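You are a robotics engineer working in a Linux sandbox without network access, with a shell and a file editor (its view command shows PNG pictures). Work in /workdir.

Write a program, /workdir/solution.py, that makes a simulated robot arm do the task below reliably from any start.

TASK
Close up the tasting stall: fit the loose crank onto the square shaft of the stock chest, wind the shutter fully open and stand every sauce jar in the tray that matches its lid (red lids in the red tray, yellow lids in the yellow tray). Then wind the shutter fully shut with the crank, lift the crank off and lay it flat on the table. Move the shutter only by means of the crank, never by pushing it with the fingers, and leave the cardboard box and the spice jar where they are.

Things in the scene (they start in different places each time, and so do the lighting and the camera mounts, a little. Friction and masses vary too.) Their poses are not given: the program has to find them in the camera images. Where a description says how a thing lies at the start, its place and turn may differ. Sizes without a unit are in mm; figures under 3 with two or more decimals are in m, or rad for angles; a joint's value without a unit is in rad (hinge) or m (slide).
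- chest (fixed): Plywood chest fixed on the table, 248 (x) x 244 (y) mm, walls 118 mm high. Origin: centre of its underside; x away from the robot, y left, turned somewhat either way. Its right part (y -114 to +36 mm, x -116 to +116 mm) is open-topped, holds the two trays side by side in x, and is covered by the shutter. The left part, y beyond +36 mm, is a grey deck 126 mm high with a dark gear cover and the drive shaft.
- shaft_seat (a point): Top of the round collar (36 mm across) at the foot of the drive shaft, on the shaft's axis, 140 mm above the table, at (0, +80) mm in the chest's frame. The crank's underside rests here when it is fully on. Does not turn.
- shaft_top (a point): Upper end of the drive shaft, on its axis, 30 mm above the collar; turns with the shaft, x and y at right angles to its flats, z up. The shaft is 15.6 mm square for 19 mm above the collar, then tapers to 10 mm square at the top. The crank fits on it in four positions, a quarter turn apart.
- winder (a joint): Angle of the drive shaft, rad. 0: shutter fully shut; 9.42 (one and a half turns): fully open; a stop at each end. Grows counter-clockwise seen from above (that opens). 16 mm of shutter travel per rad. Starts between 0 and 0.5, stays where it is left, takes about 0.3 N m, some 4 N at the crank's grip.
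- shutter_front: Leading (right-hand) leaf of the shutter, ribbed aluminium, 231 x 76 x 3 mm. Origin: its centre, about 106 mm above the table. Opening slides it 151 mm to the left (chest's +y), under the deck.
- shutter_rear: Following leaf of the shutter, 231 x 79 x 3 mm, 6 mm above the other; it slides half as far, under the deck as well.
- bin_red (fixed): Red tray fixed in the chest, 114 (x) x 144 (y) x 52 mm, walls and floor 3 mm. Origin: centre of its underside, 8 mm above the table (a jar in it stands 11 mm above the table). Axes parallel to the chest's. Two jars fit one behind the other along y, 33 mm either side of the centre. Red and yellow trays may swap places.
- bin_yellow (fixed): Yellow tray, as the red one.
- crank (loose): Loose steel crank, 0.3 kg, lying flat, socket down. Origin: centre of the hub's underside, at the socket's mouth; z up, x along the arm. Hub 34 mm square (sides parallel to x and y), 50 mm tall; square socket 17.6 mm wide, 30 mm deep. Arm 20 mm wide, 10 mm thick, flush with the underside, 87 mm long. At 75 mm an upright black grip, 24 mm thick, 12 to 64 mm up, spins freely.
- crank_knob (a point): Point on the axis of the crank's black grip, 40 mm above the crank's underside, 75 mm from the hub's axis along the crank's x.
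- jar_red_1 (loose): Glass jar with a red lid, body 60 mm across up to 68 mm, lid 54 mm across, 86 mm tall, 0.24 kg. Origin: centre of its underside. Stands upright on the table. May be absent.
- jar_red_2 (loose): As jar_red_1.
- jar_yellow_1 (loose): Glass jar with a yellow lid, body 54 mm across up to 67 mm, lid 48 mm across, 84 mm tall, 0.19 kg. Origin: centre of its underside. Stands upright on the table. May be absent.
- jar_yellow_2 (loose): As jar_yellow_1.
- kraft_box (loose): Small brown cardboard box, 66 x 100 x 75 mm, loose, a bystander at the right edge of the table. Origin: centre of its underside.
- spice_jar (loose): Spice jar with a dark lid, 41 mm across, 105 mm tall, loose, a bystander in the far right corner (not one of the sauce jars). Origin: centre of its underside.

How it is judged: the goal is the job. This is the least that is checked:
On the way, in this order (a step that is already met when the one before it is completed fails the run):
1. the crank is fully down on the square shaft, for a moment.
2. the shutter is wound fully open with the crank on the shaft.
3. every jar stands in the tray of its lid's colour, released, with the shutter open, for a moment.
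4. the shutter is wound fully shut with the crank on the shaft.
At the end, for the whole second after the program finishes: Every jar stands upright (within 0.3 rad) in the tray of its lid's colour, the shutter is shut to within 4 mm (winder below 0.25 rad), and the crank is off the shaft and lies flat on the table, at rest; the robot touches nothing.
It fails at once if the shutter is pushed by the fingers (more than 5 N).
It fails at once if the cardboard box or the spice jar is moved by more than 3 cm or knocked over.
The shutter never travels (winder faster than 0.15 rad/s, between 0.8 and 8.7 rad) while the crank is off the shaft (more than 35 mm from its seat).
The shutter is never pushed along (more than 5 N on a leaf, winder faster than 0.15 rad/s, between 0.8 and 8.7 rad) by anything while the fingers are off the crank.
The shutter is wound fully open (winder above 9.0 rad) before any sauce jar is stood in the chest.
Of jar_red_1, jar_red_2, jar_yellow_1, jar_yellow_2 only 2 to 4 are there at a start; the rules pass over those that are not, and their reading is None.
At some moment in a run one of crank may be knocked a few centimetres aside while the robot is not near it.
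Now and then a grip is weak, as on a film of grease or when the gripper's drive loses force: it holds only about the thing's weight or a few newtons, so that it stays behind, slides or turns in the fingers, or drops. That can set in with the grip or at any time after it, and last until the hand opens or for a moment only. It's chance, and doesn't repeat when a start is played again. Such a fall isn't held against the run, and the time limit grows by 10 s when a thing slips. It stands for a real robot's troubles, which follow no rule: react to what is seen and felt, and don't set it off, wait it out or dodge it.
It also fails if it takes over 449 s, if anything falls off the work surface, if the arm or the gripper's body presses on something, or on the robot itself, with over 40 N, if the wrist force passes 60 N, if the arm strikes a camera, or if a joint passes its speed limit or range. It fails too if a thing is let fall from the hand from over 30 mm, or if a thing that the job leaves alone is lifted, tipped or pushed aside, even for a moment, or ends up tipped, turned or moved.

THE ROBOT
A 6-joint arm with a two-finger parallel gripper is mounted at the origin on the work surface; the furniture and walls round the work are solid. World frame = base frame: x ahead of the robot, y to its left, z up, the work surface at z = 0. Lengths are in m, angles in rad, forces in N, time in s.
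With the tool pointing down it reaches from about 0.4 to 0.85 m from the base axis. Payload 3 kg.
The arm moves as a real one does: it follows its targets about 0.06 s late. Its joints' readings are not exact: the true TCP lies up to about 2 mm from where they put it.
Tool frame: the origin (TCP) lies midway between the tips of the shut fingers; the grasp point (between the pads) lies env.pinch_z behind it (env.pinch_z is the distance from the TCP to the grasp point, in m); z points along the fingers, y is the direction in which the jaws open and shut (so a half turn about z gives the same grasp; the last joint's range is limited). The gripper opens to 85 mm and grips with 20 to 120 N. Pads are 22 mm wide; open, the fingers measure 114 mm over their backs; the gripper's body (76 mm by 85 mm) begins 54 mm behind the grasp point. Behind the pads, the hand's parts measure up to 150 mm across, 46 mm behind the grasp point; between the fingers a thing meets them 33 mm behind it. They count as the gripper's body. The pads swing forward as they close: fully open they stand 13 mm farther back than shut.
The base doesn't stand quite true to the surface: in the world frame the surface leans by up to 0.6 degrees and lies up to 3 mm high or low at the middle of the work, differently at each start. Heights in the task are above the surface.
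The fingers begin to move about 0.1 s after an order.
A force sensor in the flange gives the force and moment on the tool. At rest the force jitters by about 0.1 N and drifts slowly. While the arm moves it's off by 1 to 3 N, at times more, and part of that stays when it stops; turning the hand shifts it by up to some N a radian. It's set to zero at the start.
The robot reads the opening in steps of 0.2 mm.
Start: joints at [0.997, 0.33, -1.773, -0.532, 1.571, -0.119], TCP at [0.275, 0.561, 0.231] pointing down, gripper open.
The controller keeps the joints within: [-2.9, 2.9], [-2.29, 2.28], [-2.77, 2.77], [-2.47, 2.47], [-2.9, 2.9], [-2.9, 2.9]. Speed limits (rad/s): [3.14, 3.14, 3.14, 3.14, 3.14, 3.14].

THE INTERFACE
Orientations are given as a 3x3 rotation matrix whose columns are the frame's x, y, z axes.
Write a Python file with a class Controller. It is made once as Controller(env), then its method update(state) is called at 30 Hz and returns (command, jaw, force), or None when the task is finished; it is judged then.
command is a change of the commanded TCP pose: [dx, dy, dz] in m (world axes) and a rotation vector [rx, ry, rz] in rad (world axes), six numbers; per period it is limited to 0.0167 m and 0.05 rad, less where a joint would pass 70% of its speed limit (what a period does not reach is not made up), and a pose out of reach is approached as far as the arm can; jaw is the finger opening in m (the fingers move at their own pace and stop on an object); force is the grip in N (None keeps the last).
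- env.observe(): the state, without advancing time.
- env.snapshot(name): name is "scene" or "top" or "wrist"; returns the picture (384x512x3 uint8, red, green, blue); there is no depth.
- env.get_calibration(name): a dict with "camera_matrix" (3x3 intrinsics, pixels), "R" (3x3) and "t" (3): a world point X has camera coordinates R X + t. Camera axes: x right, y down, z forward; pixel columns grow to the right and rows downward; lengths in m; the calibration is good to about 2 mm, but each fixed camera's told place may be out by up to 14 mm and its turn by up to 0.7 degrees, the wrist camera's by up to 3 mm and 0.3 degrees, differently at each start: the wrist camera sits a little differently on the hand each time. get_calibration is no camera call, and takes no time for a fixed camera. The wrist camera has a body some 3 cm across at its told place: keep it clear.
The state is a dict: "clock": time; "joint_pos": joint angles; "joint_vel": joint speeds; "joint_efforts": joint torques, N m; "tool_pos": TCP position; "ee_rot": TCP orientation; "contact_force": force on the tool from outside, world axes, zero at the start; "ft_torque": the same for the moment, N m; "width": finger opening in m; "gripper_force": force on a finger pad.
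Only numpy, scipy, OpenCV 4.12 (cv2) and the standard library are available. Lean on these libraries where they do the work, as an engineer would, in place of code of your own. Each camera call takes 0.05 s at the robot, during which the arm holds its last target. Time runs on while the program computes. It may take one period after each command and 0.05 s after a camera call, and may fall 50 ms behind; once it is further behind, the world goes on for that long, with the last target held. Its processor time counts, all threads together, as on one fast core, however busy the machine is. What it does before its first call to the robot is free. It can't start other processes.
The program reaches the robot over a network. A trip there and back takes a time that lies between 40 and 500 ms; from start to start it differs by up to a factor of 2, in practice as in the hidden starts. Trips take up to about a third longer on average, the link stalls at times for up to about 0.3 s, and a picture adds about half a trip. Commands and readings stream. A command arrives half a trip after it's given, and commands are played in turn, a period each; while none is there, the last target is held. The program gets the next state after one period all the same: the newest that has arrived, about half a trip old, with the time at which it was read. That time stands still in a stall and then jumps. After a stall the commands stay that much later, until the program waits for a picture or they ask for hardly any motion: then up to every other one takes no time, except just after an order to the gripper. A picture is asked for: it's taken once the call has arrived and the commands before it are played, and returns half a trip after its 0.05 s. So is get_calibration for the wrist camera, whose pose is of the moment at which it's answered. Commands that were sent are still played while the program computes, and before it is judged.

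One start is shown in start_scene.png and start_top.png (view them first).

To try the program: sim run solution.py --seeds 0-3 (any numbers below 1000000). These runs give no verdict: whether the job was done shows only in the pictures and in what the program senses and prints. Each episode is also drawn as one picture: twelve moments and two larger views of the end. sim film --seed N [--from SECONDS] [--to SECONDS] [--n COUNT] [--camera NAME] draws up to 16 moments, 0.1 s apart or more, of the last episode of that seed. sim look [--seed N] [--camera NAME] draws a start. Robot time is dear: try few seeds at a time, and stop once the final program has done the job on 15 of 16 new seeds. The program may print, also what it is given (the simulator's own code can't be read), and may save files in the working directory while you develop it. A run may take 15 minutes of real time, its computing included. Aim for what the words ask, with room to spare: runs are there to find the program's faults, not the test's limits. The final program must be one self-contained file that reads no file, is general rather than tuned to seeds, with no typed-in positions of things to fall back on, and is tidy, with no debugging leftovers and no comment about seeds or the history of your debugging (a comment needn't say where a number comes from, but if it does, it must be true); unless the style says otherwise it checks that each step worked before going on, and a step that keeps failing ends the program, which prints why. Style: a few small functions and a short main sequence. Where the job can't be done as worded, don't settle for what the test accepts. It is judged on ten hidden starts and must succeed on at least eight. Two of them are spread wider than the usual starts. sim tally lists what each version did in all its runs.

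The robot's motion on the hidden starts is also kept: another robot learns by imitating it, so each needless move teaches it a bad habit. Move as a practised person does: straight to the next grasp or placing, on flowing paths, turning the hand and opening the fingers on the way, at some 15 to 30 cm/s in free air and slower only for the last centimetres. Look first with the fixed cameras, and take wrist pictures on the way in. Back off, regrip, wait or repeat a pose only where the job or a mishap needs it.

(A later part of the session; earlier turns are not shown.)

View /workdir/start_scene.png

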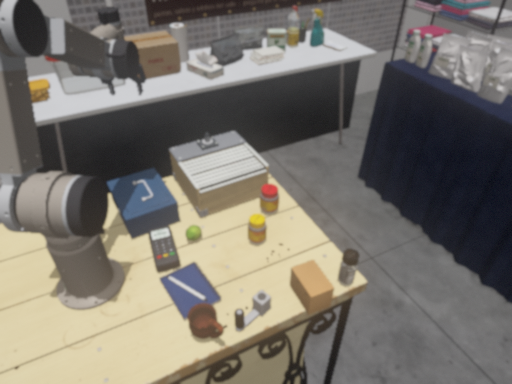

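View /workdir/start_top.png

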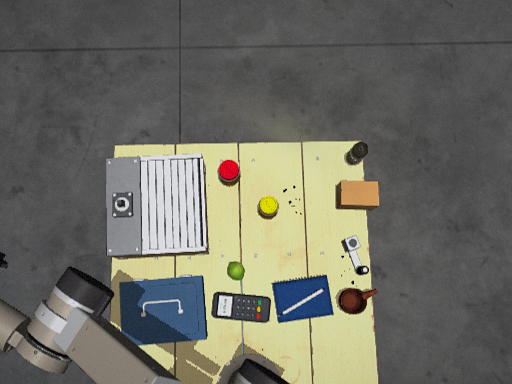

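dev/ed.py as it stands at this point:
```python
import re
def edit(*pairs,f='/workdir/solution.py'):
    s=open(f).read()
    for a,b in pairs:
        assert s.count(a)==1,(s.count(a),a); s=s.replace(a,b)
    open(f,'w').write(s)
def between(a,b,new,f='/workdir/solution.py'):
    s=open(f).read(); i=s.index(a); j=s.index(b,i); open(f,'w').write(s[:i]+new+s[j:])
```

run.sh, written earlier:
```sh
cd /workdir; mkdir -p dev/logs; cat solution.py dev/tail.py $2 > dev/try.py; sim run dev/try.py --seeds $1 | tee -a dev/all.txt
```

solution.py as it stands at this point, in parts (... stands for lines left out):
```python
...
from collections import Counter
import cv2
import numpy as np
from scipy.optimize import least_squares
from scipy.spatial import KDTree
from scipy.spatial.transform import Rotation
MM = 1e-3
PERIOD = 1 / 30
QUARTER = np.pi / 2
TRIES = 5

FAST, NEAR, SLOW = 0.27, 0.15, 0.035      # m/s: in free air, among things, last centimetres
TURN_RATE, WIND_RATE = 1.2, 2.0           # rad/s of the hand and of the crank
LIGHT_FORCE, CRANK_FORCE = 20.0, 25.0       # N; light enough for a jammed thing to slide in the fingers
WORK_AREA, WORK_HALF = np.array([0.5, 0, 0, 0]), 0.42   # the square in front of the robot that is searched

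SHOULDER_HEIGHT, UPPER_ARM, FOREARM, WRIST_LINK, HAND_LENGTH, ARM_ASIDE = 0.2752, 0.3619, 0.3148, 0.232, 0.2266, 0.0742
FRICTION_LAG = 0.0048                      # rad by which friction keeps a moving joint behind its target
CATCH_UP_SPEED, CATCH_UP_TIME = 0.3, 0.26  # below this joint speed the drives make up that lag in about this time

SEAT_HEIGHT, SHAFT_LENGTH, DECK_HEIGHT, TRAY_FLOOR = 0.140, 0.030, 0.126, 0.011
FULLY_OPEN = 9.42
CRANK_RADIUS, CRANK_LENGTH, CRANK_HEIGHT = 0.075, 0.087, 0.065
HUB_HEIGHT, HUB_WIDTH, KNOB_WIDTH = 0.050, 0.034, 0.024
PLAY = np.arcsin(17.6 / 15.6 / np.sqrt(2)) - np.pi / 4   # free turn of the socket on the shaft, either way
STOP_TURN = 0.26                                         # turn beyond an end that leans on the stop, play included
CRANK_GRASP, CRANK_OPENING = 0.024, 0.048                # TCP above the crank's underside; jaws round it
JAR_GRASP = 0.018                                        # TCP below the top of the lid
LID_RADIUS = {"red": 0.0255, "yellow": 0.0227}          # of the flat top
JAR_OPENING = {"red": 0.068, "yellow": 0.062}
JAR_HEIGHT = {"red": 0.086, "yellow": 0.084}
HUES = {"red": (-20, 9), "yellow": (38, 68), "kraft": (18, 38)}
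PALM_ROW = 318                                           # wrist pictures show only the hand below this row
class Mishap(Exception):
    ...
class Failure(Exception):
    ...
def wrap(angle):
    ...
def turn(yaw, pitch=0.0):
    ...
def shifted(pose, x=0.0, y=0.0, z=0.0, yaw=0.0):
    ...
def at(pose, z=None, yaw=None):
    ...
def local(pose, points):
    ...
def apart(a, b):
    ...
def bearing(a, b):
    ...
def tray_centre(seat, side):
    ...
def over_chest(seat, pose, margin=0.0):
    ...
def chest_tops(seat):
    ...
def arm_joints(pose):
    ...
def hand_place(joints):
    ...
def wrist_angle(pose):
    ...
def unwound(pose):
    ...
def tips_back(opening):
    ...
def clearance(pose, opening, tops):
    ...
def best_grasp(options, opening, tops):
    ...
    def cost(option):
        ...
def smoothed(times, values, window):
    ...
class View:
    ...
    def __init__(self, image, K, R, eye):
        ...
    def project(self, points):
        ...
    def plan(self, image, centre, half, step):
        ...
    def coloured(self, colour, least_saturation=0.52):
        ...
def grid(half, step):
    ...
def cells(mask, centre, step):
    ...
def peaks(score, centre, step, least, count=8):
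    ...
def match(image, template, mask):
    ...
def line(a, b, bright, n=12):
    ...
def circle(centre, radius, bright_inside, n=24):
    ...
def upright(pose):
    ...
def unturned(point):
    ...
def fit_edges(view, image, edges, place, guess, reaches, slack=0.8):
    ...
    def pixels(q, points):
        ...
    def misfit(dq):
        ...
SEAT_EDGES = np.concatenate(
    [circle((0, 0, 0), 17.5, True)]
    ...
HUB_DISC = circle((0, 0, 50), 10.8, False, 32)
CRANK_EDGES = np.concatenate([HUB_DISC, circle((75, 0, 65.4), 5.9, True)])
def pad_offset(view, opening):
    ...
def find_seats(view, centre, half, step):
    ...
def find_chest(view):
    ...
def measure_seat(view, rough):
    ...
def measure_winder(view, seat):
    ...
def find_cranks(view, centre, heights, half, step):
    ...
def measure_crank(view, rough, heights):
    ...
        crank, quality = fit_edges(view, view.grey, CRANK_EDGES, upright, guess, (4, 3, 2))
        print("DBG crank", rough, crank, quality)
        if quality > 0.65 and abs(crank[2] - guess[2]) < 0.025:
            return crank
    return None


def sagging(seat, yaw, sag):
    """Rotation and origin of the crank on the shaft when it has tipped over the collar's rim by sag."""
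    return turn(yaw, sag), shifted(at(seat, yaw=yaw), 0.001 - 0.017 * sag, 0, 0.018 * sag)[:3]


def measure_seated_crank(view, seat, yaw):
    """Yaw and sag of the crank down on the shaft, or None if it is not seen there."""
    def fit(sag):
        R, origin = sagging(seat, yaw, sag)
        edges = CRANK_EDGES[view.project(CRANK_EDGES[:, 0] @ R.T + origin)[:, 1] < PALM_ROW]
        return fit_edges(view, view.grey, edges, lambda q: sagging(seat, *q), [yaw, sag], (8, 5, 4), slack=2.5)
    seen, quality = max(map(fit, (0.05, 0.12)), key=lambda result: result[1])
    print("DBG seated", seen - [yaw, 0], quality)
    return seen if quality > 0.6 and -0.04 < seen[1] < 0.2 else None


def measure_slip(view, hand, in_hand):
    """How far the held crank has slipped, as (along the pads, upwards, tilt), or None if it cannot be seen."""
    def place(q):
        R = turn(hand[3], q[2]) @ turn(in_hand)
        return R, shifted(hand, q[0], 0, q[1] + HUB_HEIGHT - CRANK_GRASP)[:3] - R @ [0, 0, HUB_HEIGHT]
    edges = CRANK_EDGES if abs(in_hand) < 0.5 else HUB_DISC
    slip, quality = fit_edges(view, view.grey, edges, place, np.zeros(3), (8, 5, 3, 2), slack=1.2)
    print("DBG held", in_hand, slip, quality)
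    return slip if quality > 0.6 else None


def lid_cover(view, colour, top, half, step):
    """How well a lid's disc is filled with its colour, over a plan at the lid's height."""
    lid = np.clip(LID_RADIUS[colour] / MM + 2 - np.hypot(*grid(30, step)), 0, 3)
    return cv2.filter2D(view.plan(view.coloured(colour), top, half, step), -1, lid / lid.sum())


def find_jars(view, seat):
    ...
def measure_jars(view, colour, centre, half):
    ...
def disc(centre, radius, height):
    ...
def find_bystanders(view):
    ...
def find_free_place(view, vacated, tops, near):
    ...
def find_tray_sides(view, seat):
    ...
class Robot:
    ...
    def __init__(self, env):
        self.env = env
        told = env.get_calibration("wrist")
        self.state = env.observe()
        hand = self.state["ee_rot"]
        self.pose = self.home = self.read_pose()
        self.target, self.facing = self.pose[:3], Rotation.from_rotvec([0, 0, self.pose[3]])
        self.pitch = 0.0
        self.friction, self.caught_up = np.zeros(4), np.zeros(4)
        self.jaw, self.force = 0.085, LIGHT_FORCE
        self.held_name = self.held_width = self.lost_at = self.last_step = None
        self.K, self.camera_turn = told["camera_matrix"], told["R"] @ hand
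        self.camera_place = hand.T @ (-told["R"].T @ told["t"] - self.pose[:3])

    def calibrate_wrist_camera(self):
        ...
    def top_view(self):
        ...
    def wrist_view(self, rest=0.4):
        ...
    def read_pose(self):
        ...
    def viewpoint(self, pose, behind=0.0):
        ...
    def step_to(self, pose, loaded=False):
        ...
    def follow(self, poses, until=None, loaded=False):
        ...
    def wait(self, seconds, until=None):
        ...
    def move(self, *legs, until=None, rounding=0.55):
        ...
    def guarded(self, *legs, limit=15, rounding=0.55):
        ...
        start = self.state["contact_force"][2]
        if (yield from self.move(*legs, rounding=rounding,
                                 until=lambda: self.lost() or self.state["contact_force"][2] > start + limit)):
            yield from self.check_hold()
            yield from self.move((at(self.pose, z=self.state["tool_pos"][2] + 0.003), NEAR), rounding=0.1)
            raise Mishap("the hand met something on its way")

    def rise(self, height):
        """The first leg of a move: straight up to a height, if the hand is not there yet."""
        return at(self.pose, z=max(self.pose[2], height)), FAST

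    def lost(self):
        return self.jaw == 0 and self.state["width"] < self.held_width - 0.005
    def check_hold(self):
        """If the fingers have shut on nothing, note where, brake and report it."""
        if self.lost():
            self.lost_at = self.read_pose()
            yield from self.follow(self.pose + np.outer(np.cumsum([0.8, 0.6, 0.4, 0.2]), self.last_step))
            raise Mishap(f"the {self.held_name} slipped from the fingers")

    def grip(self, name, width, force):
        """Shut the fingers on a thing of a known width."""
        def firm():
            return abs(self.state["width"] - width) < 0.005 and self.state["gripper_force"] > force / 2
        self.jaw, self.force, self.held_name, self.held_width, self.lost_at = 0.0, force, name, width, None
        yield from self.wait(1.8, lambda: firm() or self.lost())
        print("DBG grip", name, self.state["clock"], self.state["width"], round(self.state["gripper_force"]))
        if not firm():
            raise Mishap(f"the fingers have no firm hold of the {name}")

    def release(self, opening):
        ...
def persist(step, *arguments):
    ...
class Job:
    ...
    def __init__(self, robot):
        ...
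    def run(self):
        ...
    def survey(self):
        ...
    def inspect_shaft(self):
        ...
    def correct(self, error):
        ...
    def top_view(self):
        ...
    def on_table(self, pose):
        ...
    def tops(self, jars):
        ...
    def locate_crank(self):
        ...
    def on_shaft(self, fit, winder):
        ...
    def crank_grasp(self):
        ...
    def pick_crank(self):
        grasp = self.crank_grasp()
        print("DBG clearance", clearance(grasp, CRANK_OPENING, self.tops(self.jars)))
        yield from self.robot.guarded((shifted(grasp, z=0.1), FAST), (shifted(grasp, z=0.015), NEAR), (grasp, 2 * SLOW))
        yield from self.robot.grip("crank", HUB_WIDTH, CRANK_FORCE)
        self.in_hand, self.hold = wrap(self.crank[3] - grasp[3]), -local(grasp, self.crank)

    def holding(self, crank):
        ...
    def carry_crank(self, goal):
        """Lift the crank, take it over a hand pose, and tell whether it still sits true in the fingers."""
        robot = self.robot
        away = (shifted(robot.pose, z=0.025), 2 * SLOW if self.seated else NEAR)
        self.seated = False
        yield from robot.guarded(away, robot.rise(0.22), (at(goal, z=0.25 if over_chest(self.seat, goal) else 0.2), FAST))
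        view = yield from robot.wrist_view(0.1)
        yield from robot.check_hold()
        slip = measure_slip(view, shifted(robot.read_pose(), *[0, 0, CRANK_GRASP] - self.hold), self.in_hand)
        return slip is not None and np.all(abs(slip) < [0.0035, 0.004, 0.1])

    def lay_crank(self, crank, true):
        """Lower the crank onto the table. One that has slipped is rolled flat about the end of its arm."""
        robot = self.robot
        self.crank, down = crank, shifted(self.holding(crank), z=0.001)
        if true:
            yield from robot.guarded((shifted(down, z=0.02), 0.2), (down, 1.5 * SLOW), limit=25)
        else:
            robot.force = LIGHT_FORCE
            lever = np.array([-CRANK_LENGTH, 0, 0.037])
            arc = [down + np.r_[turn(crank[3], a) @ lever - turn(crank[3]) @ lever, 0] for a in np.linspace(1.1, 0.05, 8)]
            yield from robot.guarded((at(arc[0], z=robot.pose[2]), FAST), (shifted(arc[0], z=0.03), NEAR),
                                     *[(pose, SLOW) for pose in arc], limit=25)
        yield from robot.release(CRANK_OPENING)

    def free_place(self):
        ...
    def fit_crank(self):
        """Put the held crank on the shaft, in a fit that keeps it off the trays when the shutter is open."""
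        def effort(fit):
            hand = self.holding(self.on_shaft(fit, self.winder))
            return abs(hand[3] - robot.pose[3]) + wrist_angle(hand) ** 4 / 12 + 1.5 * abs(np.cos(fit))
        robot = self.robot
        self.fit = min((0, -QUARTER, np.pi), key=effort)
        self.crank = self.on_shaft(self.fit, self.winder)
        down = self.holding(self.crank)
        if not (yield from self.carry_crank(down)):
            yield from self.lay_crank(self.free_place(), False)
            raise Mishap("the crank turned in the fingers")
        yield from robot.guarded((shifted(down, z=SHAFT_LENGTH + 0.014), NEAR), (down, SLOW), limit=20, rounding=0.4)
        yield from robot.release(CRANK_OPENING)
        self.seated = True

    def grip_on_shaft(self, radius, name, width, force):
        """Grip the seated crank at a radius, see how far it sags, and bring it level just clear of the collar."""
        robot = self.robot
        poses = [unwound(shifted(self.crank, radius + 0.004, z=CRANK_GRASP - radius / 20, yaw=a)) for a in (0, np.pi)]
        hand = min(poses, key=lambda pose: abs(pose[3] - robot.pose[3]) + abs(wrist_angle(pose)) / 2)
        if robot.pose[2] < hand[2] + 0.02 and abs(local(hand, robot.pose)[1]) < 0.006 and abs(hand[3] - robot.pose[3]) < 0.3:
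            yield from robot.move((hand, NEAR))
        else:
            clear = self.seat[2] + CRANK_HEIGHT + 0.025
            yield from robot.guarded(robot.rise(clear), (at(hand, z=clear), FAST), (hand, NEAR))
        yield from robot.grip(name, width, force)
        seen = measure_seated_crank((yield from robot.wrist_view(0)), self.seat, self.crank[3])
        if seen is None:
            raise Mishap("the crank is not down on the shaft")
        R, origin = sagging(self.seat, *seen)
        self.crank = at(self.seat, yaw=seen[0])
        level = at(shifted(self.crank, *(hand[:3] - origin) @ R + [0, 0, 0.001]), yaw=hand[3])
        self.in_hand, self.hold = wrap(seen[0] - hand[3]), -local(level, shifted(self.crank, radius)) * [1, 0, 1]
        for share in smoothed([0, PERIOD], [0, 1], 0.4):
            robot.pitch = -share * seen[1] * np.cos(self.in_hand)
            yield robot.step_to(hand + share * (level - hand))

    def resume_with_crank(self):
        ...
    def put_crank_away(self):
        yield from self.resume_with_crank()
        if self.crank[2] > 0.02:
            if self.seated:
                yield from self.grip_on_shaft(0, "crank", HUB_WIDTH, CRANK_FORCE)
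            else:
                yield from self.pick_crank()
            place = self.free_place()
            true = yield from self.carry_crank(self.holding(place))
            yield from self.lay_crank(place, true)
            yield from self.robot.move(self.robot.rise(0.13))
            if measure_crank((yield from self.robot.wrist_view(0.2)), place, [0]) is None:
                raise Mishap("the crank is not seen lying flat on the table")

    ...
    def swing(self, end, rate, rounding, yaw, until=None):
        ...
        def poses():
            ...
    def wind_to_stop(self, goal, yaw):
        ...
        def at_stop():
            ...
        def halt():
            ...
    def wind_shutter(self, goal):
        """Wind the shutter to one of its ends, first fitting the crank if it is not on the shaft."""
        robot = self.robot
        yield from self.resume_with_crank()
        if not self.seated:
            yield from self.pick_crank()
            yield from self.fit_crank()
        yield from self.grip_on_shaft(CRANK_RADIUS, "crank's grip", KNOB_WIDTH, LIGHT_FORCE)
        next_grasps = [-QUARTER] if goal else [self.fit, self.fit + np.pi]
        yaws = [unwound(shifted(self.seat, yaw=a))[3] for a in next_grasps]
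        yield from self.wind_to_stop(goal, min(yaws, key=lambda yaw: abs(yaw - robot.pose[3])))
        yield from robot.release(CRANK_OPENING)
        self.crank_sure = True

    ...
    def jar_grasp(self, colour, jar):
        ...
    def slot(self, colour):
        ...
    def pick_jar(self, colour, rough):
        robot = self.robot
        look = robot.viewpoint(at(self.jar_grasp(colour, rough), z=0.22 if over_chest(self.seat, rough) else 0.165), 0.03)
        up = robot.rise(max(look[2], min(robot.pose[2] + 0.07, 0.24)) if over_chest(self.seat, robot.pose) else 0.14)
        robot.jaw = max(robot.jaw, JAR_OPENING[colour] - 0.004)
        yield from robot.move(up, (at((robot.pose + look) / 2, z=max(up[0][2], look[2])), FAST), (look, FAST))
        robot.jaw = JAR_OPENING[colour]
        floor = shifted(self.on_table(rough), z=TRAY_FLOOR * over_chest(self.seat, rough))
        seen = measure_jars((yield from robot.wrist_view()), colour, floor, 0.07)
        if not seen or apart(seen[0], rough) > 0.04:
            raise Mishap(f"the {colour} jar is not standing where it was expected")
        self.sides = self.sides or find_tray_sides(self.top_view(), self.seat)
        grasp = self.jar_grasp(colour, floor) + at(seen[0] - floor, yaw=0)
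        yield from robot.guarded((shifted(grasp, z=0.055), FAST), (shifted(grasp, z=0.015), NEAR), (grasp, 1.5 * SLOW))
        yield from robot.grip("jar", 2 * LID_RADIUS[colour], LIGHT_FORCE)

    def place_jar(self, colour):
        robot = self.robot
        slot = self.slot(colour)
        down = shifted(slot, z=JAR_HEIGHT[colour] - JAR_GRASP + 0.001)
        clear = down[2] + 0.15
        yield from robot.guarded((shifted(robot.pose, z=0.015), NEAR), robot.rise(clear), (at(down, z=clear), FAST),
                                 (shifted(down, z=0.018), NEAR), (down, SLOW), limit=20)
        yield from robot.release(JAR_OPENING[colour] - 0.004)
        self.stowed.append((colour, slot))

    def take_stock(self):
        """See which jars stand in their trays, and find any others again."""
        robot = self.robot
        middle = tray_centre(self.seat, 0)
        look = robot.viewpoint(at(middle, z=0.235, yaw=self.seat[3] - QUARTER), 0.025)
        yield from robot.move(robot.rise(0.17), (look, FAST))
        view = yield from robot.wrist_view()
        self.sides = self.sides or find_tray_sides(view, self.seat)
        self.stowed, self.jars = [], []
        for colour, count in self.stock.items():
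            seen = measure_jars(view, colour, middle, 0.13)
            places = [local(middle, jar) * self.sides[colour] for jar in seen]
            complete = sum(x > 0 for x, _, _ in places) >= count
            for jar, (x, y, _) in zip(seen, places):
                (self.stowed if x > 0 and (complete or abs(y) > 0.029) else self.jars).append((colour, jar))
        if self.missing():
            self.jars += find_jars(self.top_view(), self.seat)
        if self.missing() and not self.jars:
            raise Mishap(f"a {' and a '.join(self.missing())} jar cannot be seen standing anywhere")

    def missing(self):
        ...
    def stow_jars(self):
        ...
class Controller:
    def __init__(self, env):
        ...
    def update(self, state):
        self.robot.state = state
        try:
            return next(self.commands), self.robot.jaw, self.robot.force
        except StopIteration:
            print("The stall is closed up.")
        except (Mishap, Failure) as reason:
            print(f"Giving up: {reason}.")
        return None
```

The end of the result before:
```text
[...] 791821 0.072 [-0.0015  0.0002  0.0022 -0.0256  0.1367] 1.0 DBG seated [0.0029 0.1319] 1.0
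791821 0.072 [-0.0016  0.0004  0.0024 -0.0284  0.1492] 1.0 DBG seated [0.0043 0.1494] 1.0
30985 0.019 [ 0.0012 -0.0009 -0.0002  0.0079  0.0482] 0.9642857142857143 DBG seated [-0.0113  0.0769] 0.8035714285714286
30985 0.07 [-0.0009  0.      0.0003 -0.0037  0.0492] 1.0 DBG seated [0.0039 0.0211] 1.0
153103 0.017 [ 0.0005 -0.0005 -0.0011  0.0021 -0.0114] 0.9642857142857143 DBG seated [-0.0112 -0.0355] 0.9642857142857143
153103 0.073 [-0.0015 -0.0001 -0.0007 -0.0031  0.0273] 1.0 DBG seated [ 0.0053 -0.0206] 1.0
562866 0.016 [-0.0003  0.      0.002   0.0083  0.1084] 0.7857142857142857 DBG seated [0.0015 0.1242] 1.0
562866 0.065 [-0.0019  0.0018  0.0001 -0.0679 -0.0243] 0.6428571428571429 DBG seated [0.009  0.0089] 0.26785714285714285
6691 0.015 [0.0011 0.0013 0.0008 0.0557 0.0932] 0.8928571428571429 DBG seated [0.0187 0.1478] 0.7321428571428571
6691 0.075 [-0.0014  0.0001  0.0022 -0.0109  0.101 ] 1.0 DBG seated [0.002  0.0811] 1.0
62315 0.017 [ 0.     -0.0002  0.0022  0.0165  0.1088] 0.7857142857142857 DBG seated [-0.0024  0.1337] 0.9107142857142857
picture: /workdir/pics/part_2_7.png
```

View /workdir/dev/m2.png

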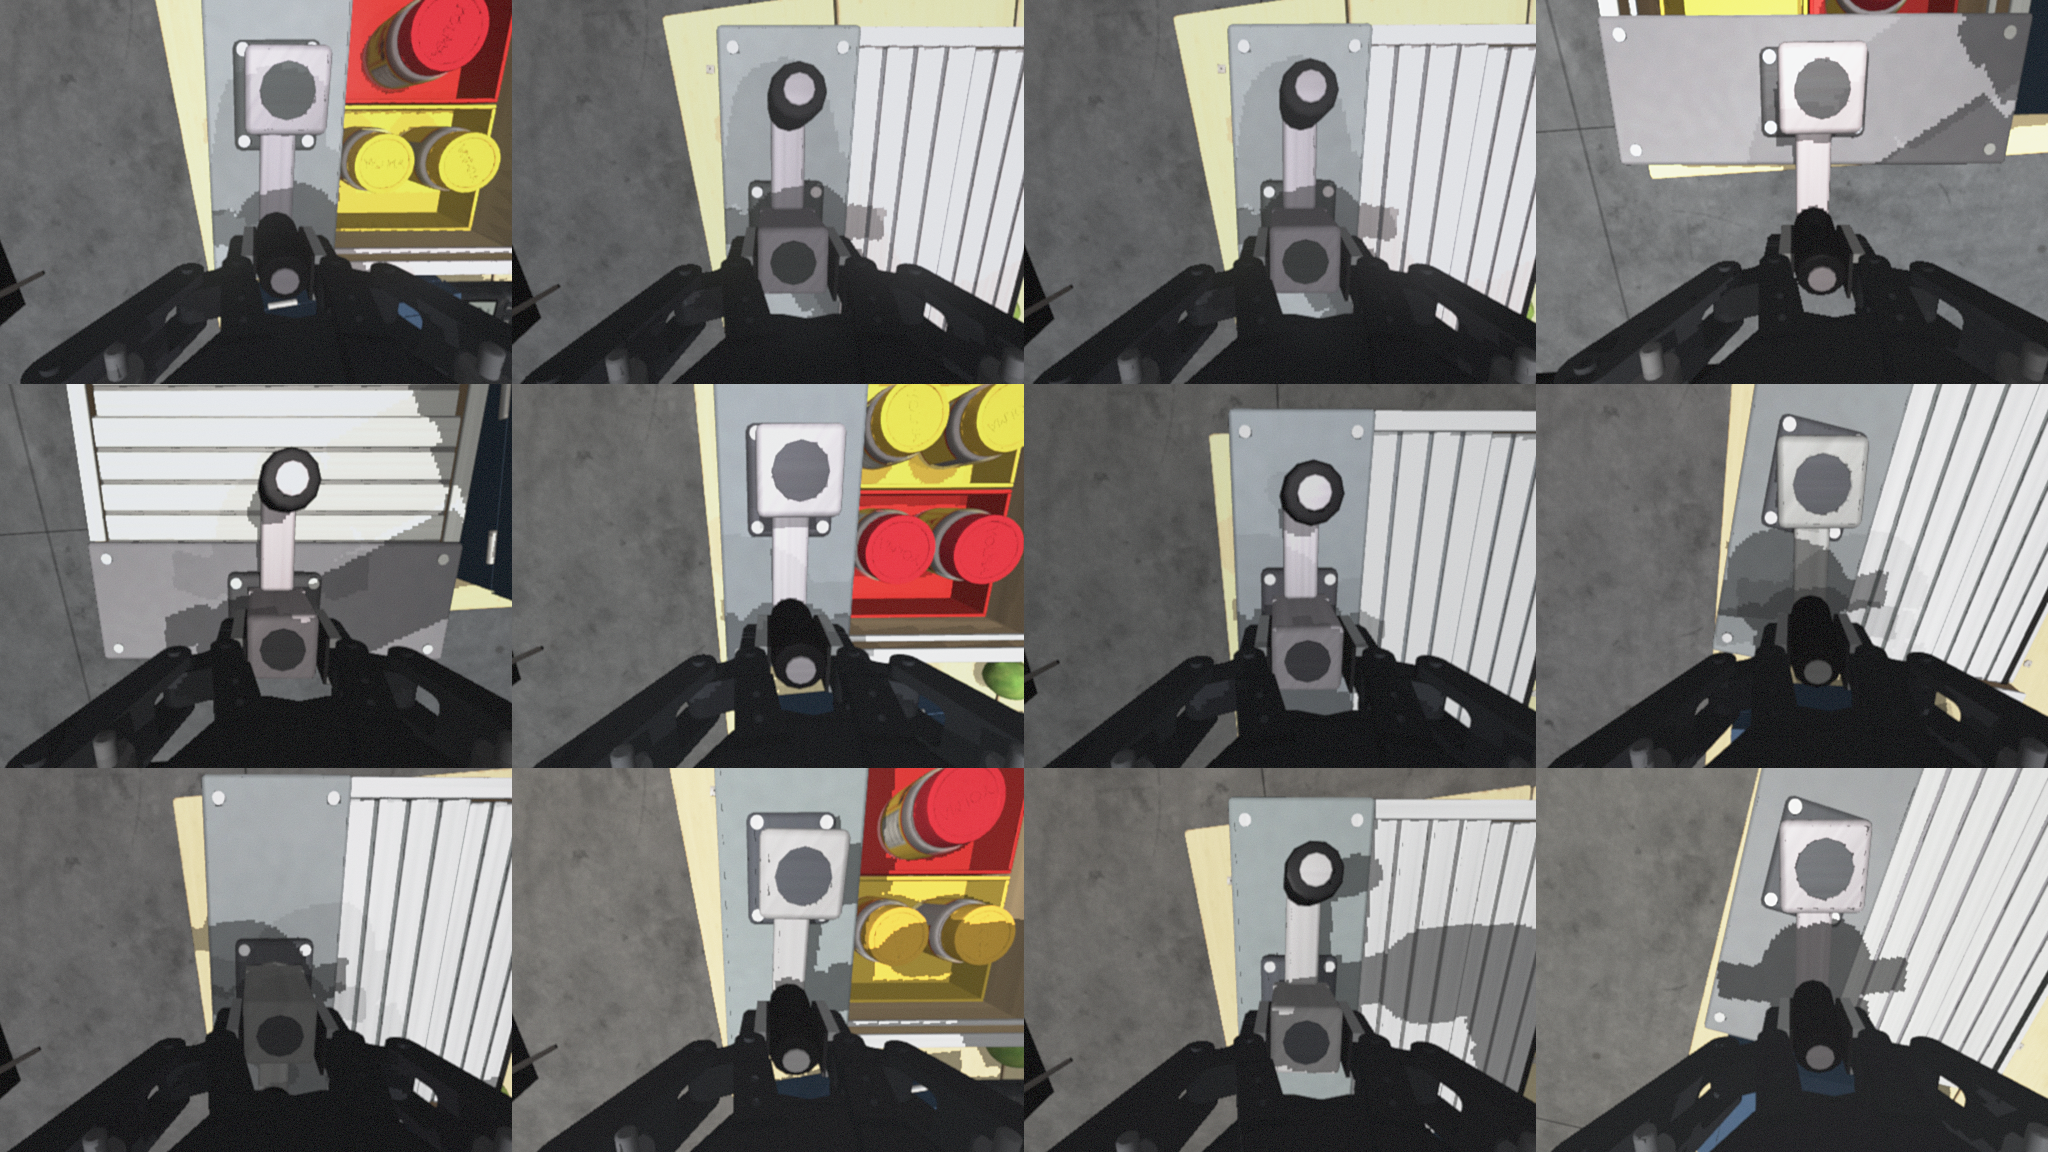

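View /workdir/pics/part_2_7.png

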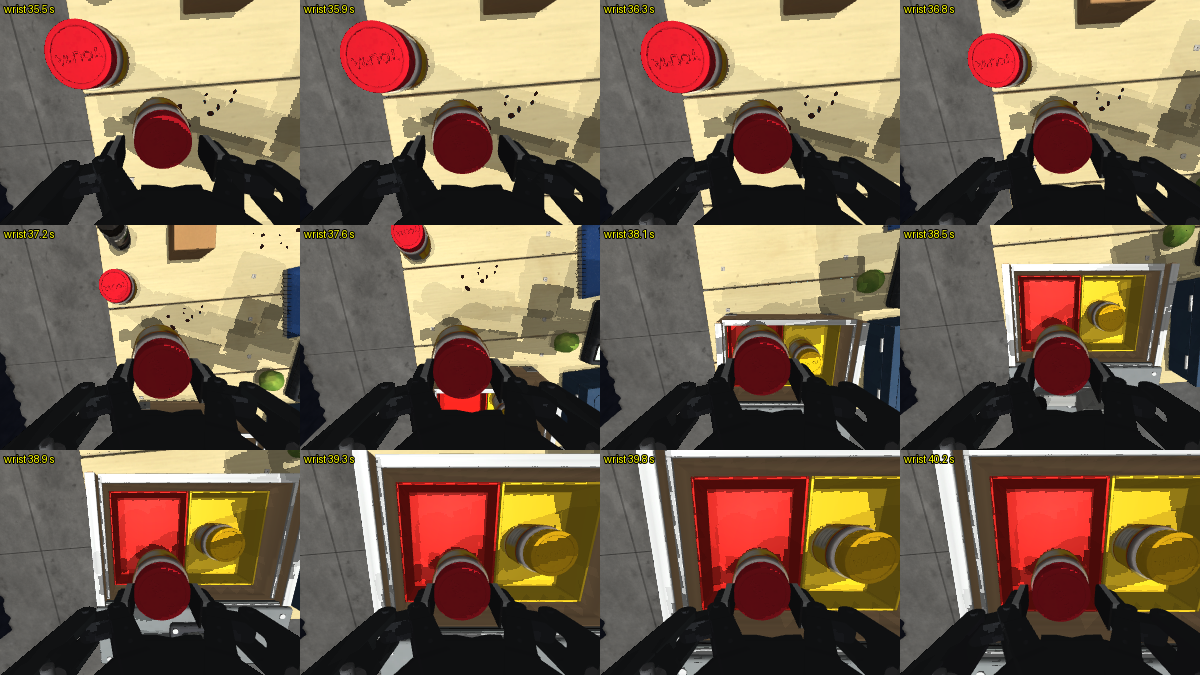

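```bash
cd /workdir; cat > dev/e7.py <<'E'
from ed import *
between('def sagging','def measure_slip','''def measure_seated_crank(view, seat, yaw):
    """Pose and sag of the crank down on the shaft, or None if it is not seen there.

    Left to itself the crank tips over the collar's rim, as far as the socket's play lets it.
    """
    def place(q):
        yaw, sag, x, y, z = np.pad(q, (0, 5 - len(q)))
        return turn(yaw, sag), shifted(at(seat, yaw=yaw), x - 0.01 * sag, y, z + 0.018 * sag)[:3]

    R, origin = place([yaw, 0.07])
    edges = CRANK_EDGES[view.project(CRANK_EDGES[:, 0] @ R.T + origin)[:, 1] < PALM_ROW]
    if len(edges) == 0:
        return None
    fits = [fit_edges(view, view.grey, edges, place, [yaw, sag], (8, 5, 4), slack=2) for sag in (0.03, 0.11)]
    if len(edges) == len(CRANK_EDGES):
        fits = [fit_edges(view, view.grey, edges, place, [*q, 0, 0, 0], (5, 3, 2), slack=2) for q, _ in fits] + fits
    q, quality = next((fit for fit in fits if fit[1] > 0.85), max(fits, key=lambda fit: fit[1]))
    print("DBG seated", len(edges), q[0] - yaw, q[1:], quality)
    if quality < 0.55 or not -0.1 < q[1] < 0.22 or np.any(abs(q[2:]) > 0.006):
        return None
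    return np.r_[place(q)[1], q[0]], q[1]


''')
between("        R, origin = sagging(self.seat, *seen)","            yield robot.step_to(hand + share",'''        crank, sag = seen
        self.crank = at(self.seat, yaw=crank[3] if radius else self.crank[3])
        tcp = (hand - crank)[:3] @ turn(self.crank[3], sag)
        level = at(shifted(self.crank, *tcp + [0, 0, 0.0015]), yaw=hand[3])
        self.in_hand = wrap(self.crank[3] - hand[3])
        self.hold = -local(level, shifted(self.crank, radius)) * [1, 0, 1]
        for share in smoothed([0, PERIOD], [0, 1], 0.4):
            robot.pitch = -share * sag * np.cos(self.in_hand)
''')
between("    def place_jar","    def take_stock",'''    def place_jar(self, colour):
        robot = self.robot
        slot = self.slot(colour)
        down = shifted(slot, z=JAR_HEIGHT[colour] - JAR_GRASP + 0.001)
        clear = down[2] + 0.15
        yield from robot.set_down(down, (shifted(robot.pose, z=0.015), NEAR), robot.rise(clear), (at(down, z=clear), FAST))
        yield from robot.release(JAR_OPENING[colour] - 0.004)
        self.stowed.append((colour, slot))

''')
edit(("    def rise(self",'''    def set_down(self, down, *approach):
        """Bring the held thing down to a hand pose; by touch if it was felt to slide in the fingers on the way."""
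        grip, load = self.state["gripper_force"], min(self.state["contact_force"][2], 0)
        slid = False

        def careful():
            nonlocal slid
            slid = slid or abs(self.state["gripper_force"] - grip) > 3
            low = apart(self.pose, down) < 0.002 and self.pose[2] < down[2] + 0.02
            return self.lost() or slid and low or self.state["contact_force"][2] > load + 25

        if (yield from self.move(*approach, (shifted(down, z=0.018), NEAR), (down, SLOW), until=careful)):
            yield from self.check_hold()
            print(f"The {self.held_name} is not as it was in the fingers: setting it down by touch.")
            if self.state["contact_force"][2] < load + 8:
                yield from self.move((down, 0.006), rounding=0.1,
                                     until=lambda: self.lost() or self.state["contact_force"][2] > load + 5)
            yield from self.move((self.read_pose(), FAST), rounding=0.1)
            if self.pose[2] > down[2] + 0.025:
                raise Mishap(f"the {self.held_name} met something on its way")
        yield from self.check_hold()

    def rise(self'''),
("yield from robot.guarded((shifted(down, z=0.02), 0.2), (down, 1.5 * SLOW), limit=25)","yield from robot.set_down(down)"),
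("            robot.force = LIGHT_FORCE\n",""),
("LIGHT_FORCE, CRANK_FORCE = 20.0, 25.0       #","GRIP_FORCE = 20.0                         #"),
("self.jaw, self.force = 0.085, LIGHT_FORCE","self.jaw = 0.085"),("self.robot.jaw, self.robot.force","self.robot.jaw, GRIP_FORCE"),
("def grip(self, name, width, force)","def grip(self, name, width)"),('> force / 2','> 0.85 * GRIP_FORCE'),
("self.jaw, self.force, self.held_name, self.held_width, self.lost_at = 0.0, force, name","self.jaw, self.held_name, self.held_width, self.lost_at = 0.0, name"),
("radius, name, width, force)","radius, name, width)"),("robot.grip(name, width, force)","robot.grip(name, width)"),
("yield from robot.guarded(away, robot.rise(0.22), (at(goal, z=0.25 if over_chest(self.seat, goal) else 0.2), FAST))","above = at(goal, z=0.25 if over_chest(self.seat, goal) else 0.2)\n        yield from robot.move(away, robot.rise(0.22), (above, FAST), until=robot.lost)\n        yield from robot.check_hold()"),
("[0.0035, 0.004, 0.1]","[0.0035, 0.003, 0.1]"),
("        down = self.holding(self.crank)\n","        down = shifted(self.holding(self.crank), z=0.001)\n"),
("        if not firm():\n",'        if abs(self.state["width"] - width) > 0.005 or self.state["gripper_force"] < GRIP_FORCE / 2:\n'))
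s=open('/workdir/solution.py').read().replace(", CRANK_FORCE)",")").replace(", LIGHT_FORCE)",")");open('/workdir/solution.py','w').write(s)
E
cd dev; python3 e7.py; cd ..; grep -n "_FORCE" solution.py; cat > dev/r.sh <<'E'
bash /workdir/dev/run.sh $1 $2 | grep -v -e "DBG jar" -e "DBG pad" -e "DBG grip" -e drawn -e "DBG chest" -e printed: -e "DBG trays" | sed 's/(forces smoothed.*limit)//; s/\([0-9]\.[0-9]\{3\}\)[0-9]\{5,\}/\1/g' | cut -c1-170
E
bash dev/r.sh 6-11
```

```text
21:GRIP_FORCE = 20.0                         # N; light enough for a jammed thing to slide in the fingers
602:            return abs(self.state["width"] - width) < 0.005 and self.state["gripper_force"] > 0.85 * GRIP_FORCE
606:        if abs(self.state["width"] - width) > 0.005 or self.state["gripper_force"] < GRIP_FORCE / 2:
990:            return next(self.commands), self.robot.jaw, GRIP_FORCE
seed 6: ran (87.82 s, 0.13 s of it while the program computed)
  peaks : {'wrist_N': 29.58, 'joint_speed': 0.44}
    LOG 153103
    DBG seat [ 0.516   0.284   0.14   -0.0369] [ 0.5163  0.2873  0.1419 -0.039 ] 0.925
    DBG winder 0.500
    DBG crank [ 0.4123 -0.1767  0.      0.8593] [ 0.4109 -0.1722  0.0016  0.8264] 1.0
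    DBG clearance 0.025
    DBG held 0.0 [-0.0016 -0.0003  0.0056] 1.0
    DBG seated 24 0.000 [0.0093] 1.0
    DBG stop True 0.276 0.272 23.0333
    Mishap: the jar slipped from the fingers.
    The jar is not as it was in the fingers: setting it down by touch.
    DBG seated 56 0.009 [-0.0106  0.0018 -0.0006 -0.0011] 1.0
    DBG stop True 0.263 0.222 76.5083
    DBG seated 56 0.006 [ 0.1322 -0.     -0.     -0.0009] 1.0
    DBG held 0.0 [-0.0001  0.0006  0.0316] 1.0
    DBG crank [ 0.4774 -0.0307  0.0017 -0.039 ] [ 0.4781 -0.0313  0.0018 -0.0337] 1.0
    The stall is closed up.
seed 7: ran (72.54 s, 0.13 s of it while the program computed)
  peaks : {'wrist_N': 28.73, 'joint_speed': 0.39}
    LOG 562866
    DBG seat [ 0.508   0.286   0.14   -0.0837] [ 0.5028  0.285   0.1419 -0.0822] 0.972
    DBG winder 0.220
    DBG crank [ 0.4548 -0.155   0.      2.188 ] [ 0.4552 -0.1503 -0.0008  2.1866] 1.0
    DBG clearance 0.015
    DBG held -3.141 [ 0.0002 -0.0016  0.0383] 1.0
    DBG seated 56 -0.003 [ 0.093   0.001   0.     -0.0003] 1.0
    DBG stop True 0.269 0.253 22.3167
    DBG seated 24 0.002 [-0.0011] 1.0
    DBG stop True 0.293 0.224 61.1417
    DBG seated 32 -0.095 [0.1106] 1.0
    DBG held -3.141 [0.0001 0.0014 0.0115] 1.0
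    DBG crank [ 0.5046 -0.0354 -0.     -3.2238] [ 0.5058 -0.0357  0.001   3.0669] 0.928
    The stall is closed up.
seed 8: ran (83.47 s, 0.17 s of it while the program computed)
  peaks : {'wrist_N': 25.28, 'joint_speed': 0.48}
    LOG 832373
    DBG seat [0.46   0.268  0.14   0.0953] [0.4556 0.2748 0.1382 0.0818] 0.958
    DBG winder 0.100
    DBG crank [ 0.3976 -0.1532  0.     -0.573 ] [ 0.4016 -0.1503 -0.0008 -0.5631] 0.982
    DBG clearance 0.019
    DBG held 0.0 [ 0.0002  0.0002 -0.0231] 0.821
    DBG seated 24 0.003 [0.0749] 1.0
    DBG stop True 0.279 0.225 23.5167
    DBG seated 56 0.011 [ 0.0269  0.0021 -0.0008 -0.0015] 1.0
    DBG stop True 0.269 0.192 71.6583
    DBG seated 56 0.004 [ 0.0423 -0.0003  0.0001 -0.0003] 1.0
    DBG held 0.0 [0.0007 0.0008 0.0249] 1.0
    DBG crank [ 0.4766 -0.013  -0.0011 -1.489 ] [ 0.4773 -0.0141 -0.001  -1.4934] 0.982
    The stall is closed up.
seed 9: ran (88.3 s, 0.15 s of it while the program computed)
  peaks : {'wrist_N': 28.95, 'joint_speed': 0.49}
    LOG 140019
    DBG seat [0.52   0.3    0.14   0.0846] [0.5046 0.2973 0.1367 0.0822] 1.0
    DBG winder 0.420
    DBG crank [ 0.4646 -0.1747  0.      1.41  ] [ 0.4677 -0.1755 -0.0013  1.414 ] 1.0
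    DBG clearance 0.031
    DBG held 0.0 [-0.0015 -0.0006  0.042 ] 1.0
    DBG seated 24 2.858e-05 [0.1258] 1.0
    DBG stop True 0.286 0.286 24.0583
    The jar is not as it was in the fingers: setting it down by touch.
    DBG seated 56 -0.020 [ 0.0986  0.0013  0.0013 -0.0002] 1.0
    DBG stop True 0.283 0.225 76.0833
    DBG seated 56 -0.007 [ 0.1471 -0.0008  0.0002 -0.0001] 1.0
    DBG held 0.0 [-0.0002  0.0009 -0.0201] 0.964
    DBG crank [ 0.4584 -0.0266 -0.0019  0.0822] [ 0.4592 -0.0278 -0.0009  0.0791] 1.0
    The stall is closed up.
seed 10: ran (81.49 s, 0.29 s of it while the program computed)
  peaks : {'wrist_N': 30.82, 'joint_speed': 0.52}
    LOG 106830
    DBG seat [ 0.512   0.248   0.14   -0.1184] [ 0.5106  0.244   0.1415 -0.106 ] 0.9125
    DBG winder 0.380
    DBG crank [ 0.4586 -0.136   0.      0.187 ] [ 0.4628 -0.1357  0.0007  0.1778] 0.910
    DBG clearance 0.022
    Mishap: the crank slipped from the fingers.
    DBG crank [ 0.4621 -0.1352  0.      0.1768] [ 0.4622 -0.1346  0.0003  0.1745] 0.982
    DBG clearance 0.023
    DBG held 0.0 [-0.0008  0.0001 -0.0116] 0.839
    DBG seated 24 -0.004 [0.1391] 1.0
    DBG stop True 0.269 0.229 26.675
    DBG seated 56 -0.002 [-0.0025  0.0015 -0.     -0.0009] 1.0
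    DBG stop True 0.260 0.216 64.4833
    DBG seated 56 0.000 [ 0.1336  0.0002  0.0001 -0.0007] 1.0
    Mishap: the crank slipped from the fingers.
    DBG crank [ 0.5122  0.24    0.     -0.1041] [ 0.5162  0.2447  0.1428 -0.1079] 0.964
    DBG seated 56 0.001 [ 0.0968  0.0016  0.0013 -0.0007] 1.0
    DBG seated 56 -0.002 [ 0.1392  0.0003  0.0004 -0.0007] 1.0
    DBG held 0.0 [ 0.0002  0.0012 -0.0048] 1.0
    DBG crank [ 0.4255 -0.0676  0.0009 -0.1079] [ 0.4262 -0.0689  0.0013 -0.107 ] 1.0
    The stall is closed up.
seed 11: ran (61.45 s, 0.12 s of it while the program computed)
  peaks : {'wrist_N': 27.92, 'joint_speed': 0.45}
    LOG 400450
    DBG seat [ 0.486  0.232  0.14  -0.149] [ 0.504   0.235   0.1351 -0.143 ] 1.0
    DBG winder 0.140
    DBG crank [ 0.41   -0.161   0.     -1.3258] [ 0.41   -0.1626 -0.0043 -1.3251] 1.0
    DBG clearance 0.069
    DBG held -3.141 [-0.0014 -0.0002  0.0224] 1.0
    DBG seated 56 0.002 [ 0.0597  0.0018 -0.0001 -0.0005] 1.0
    DBG stop True 0.260 0.216 22.3
    DBG seated 56 -0.016 [ 0.0809  0.0021  0.0014 -0.0019] 1.0
    DBG stop True 0.269 0.229 50.25
    DBG seated 56 -0.005 [ 0.0888 -0.0001  0.0001  0.0001] 1.0
    DBG held 0.0 [ 0.0006  0.0011 -0.0096] 1.0
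    DBG crank [ 0.4753 -0.0455 -0.0045 -1.7138] [ 0.4748 -0.0456 -0.0036 -1.7189] 1.0
    The stall is closed up.
6 run
```

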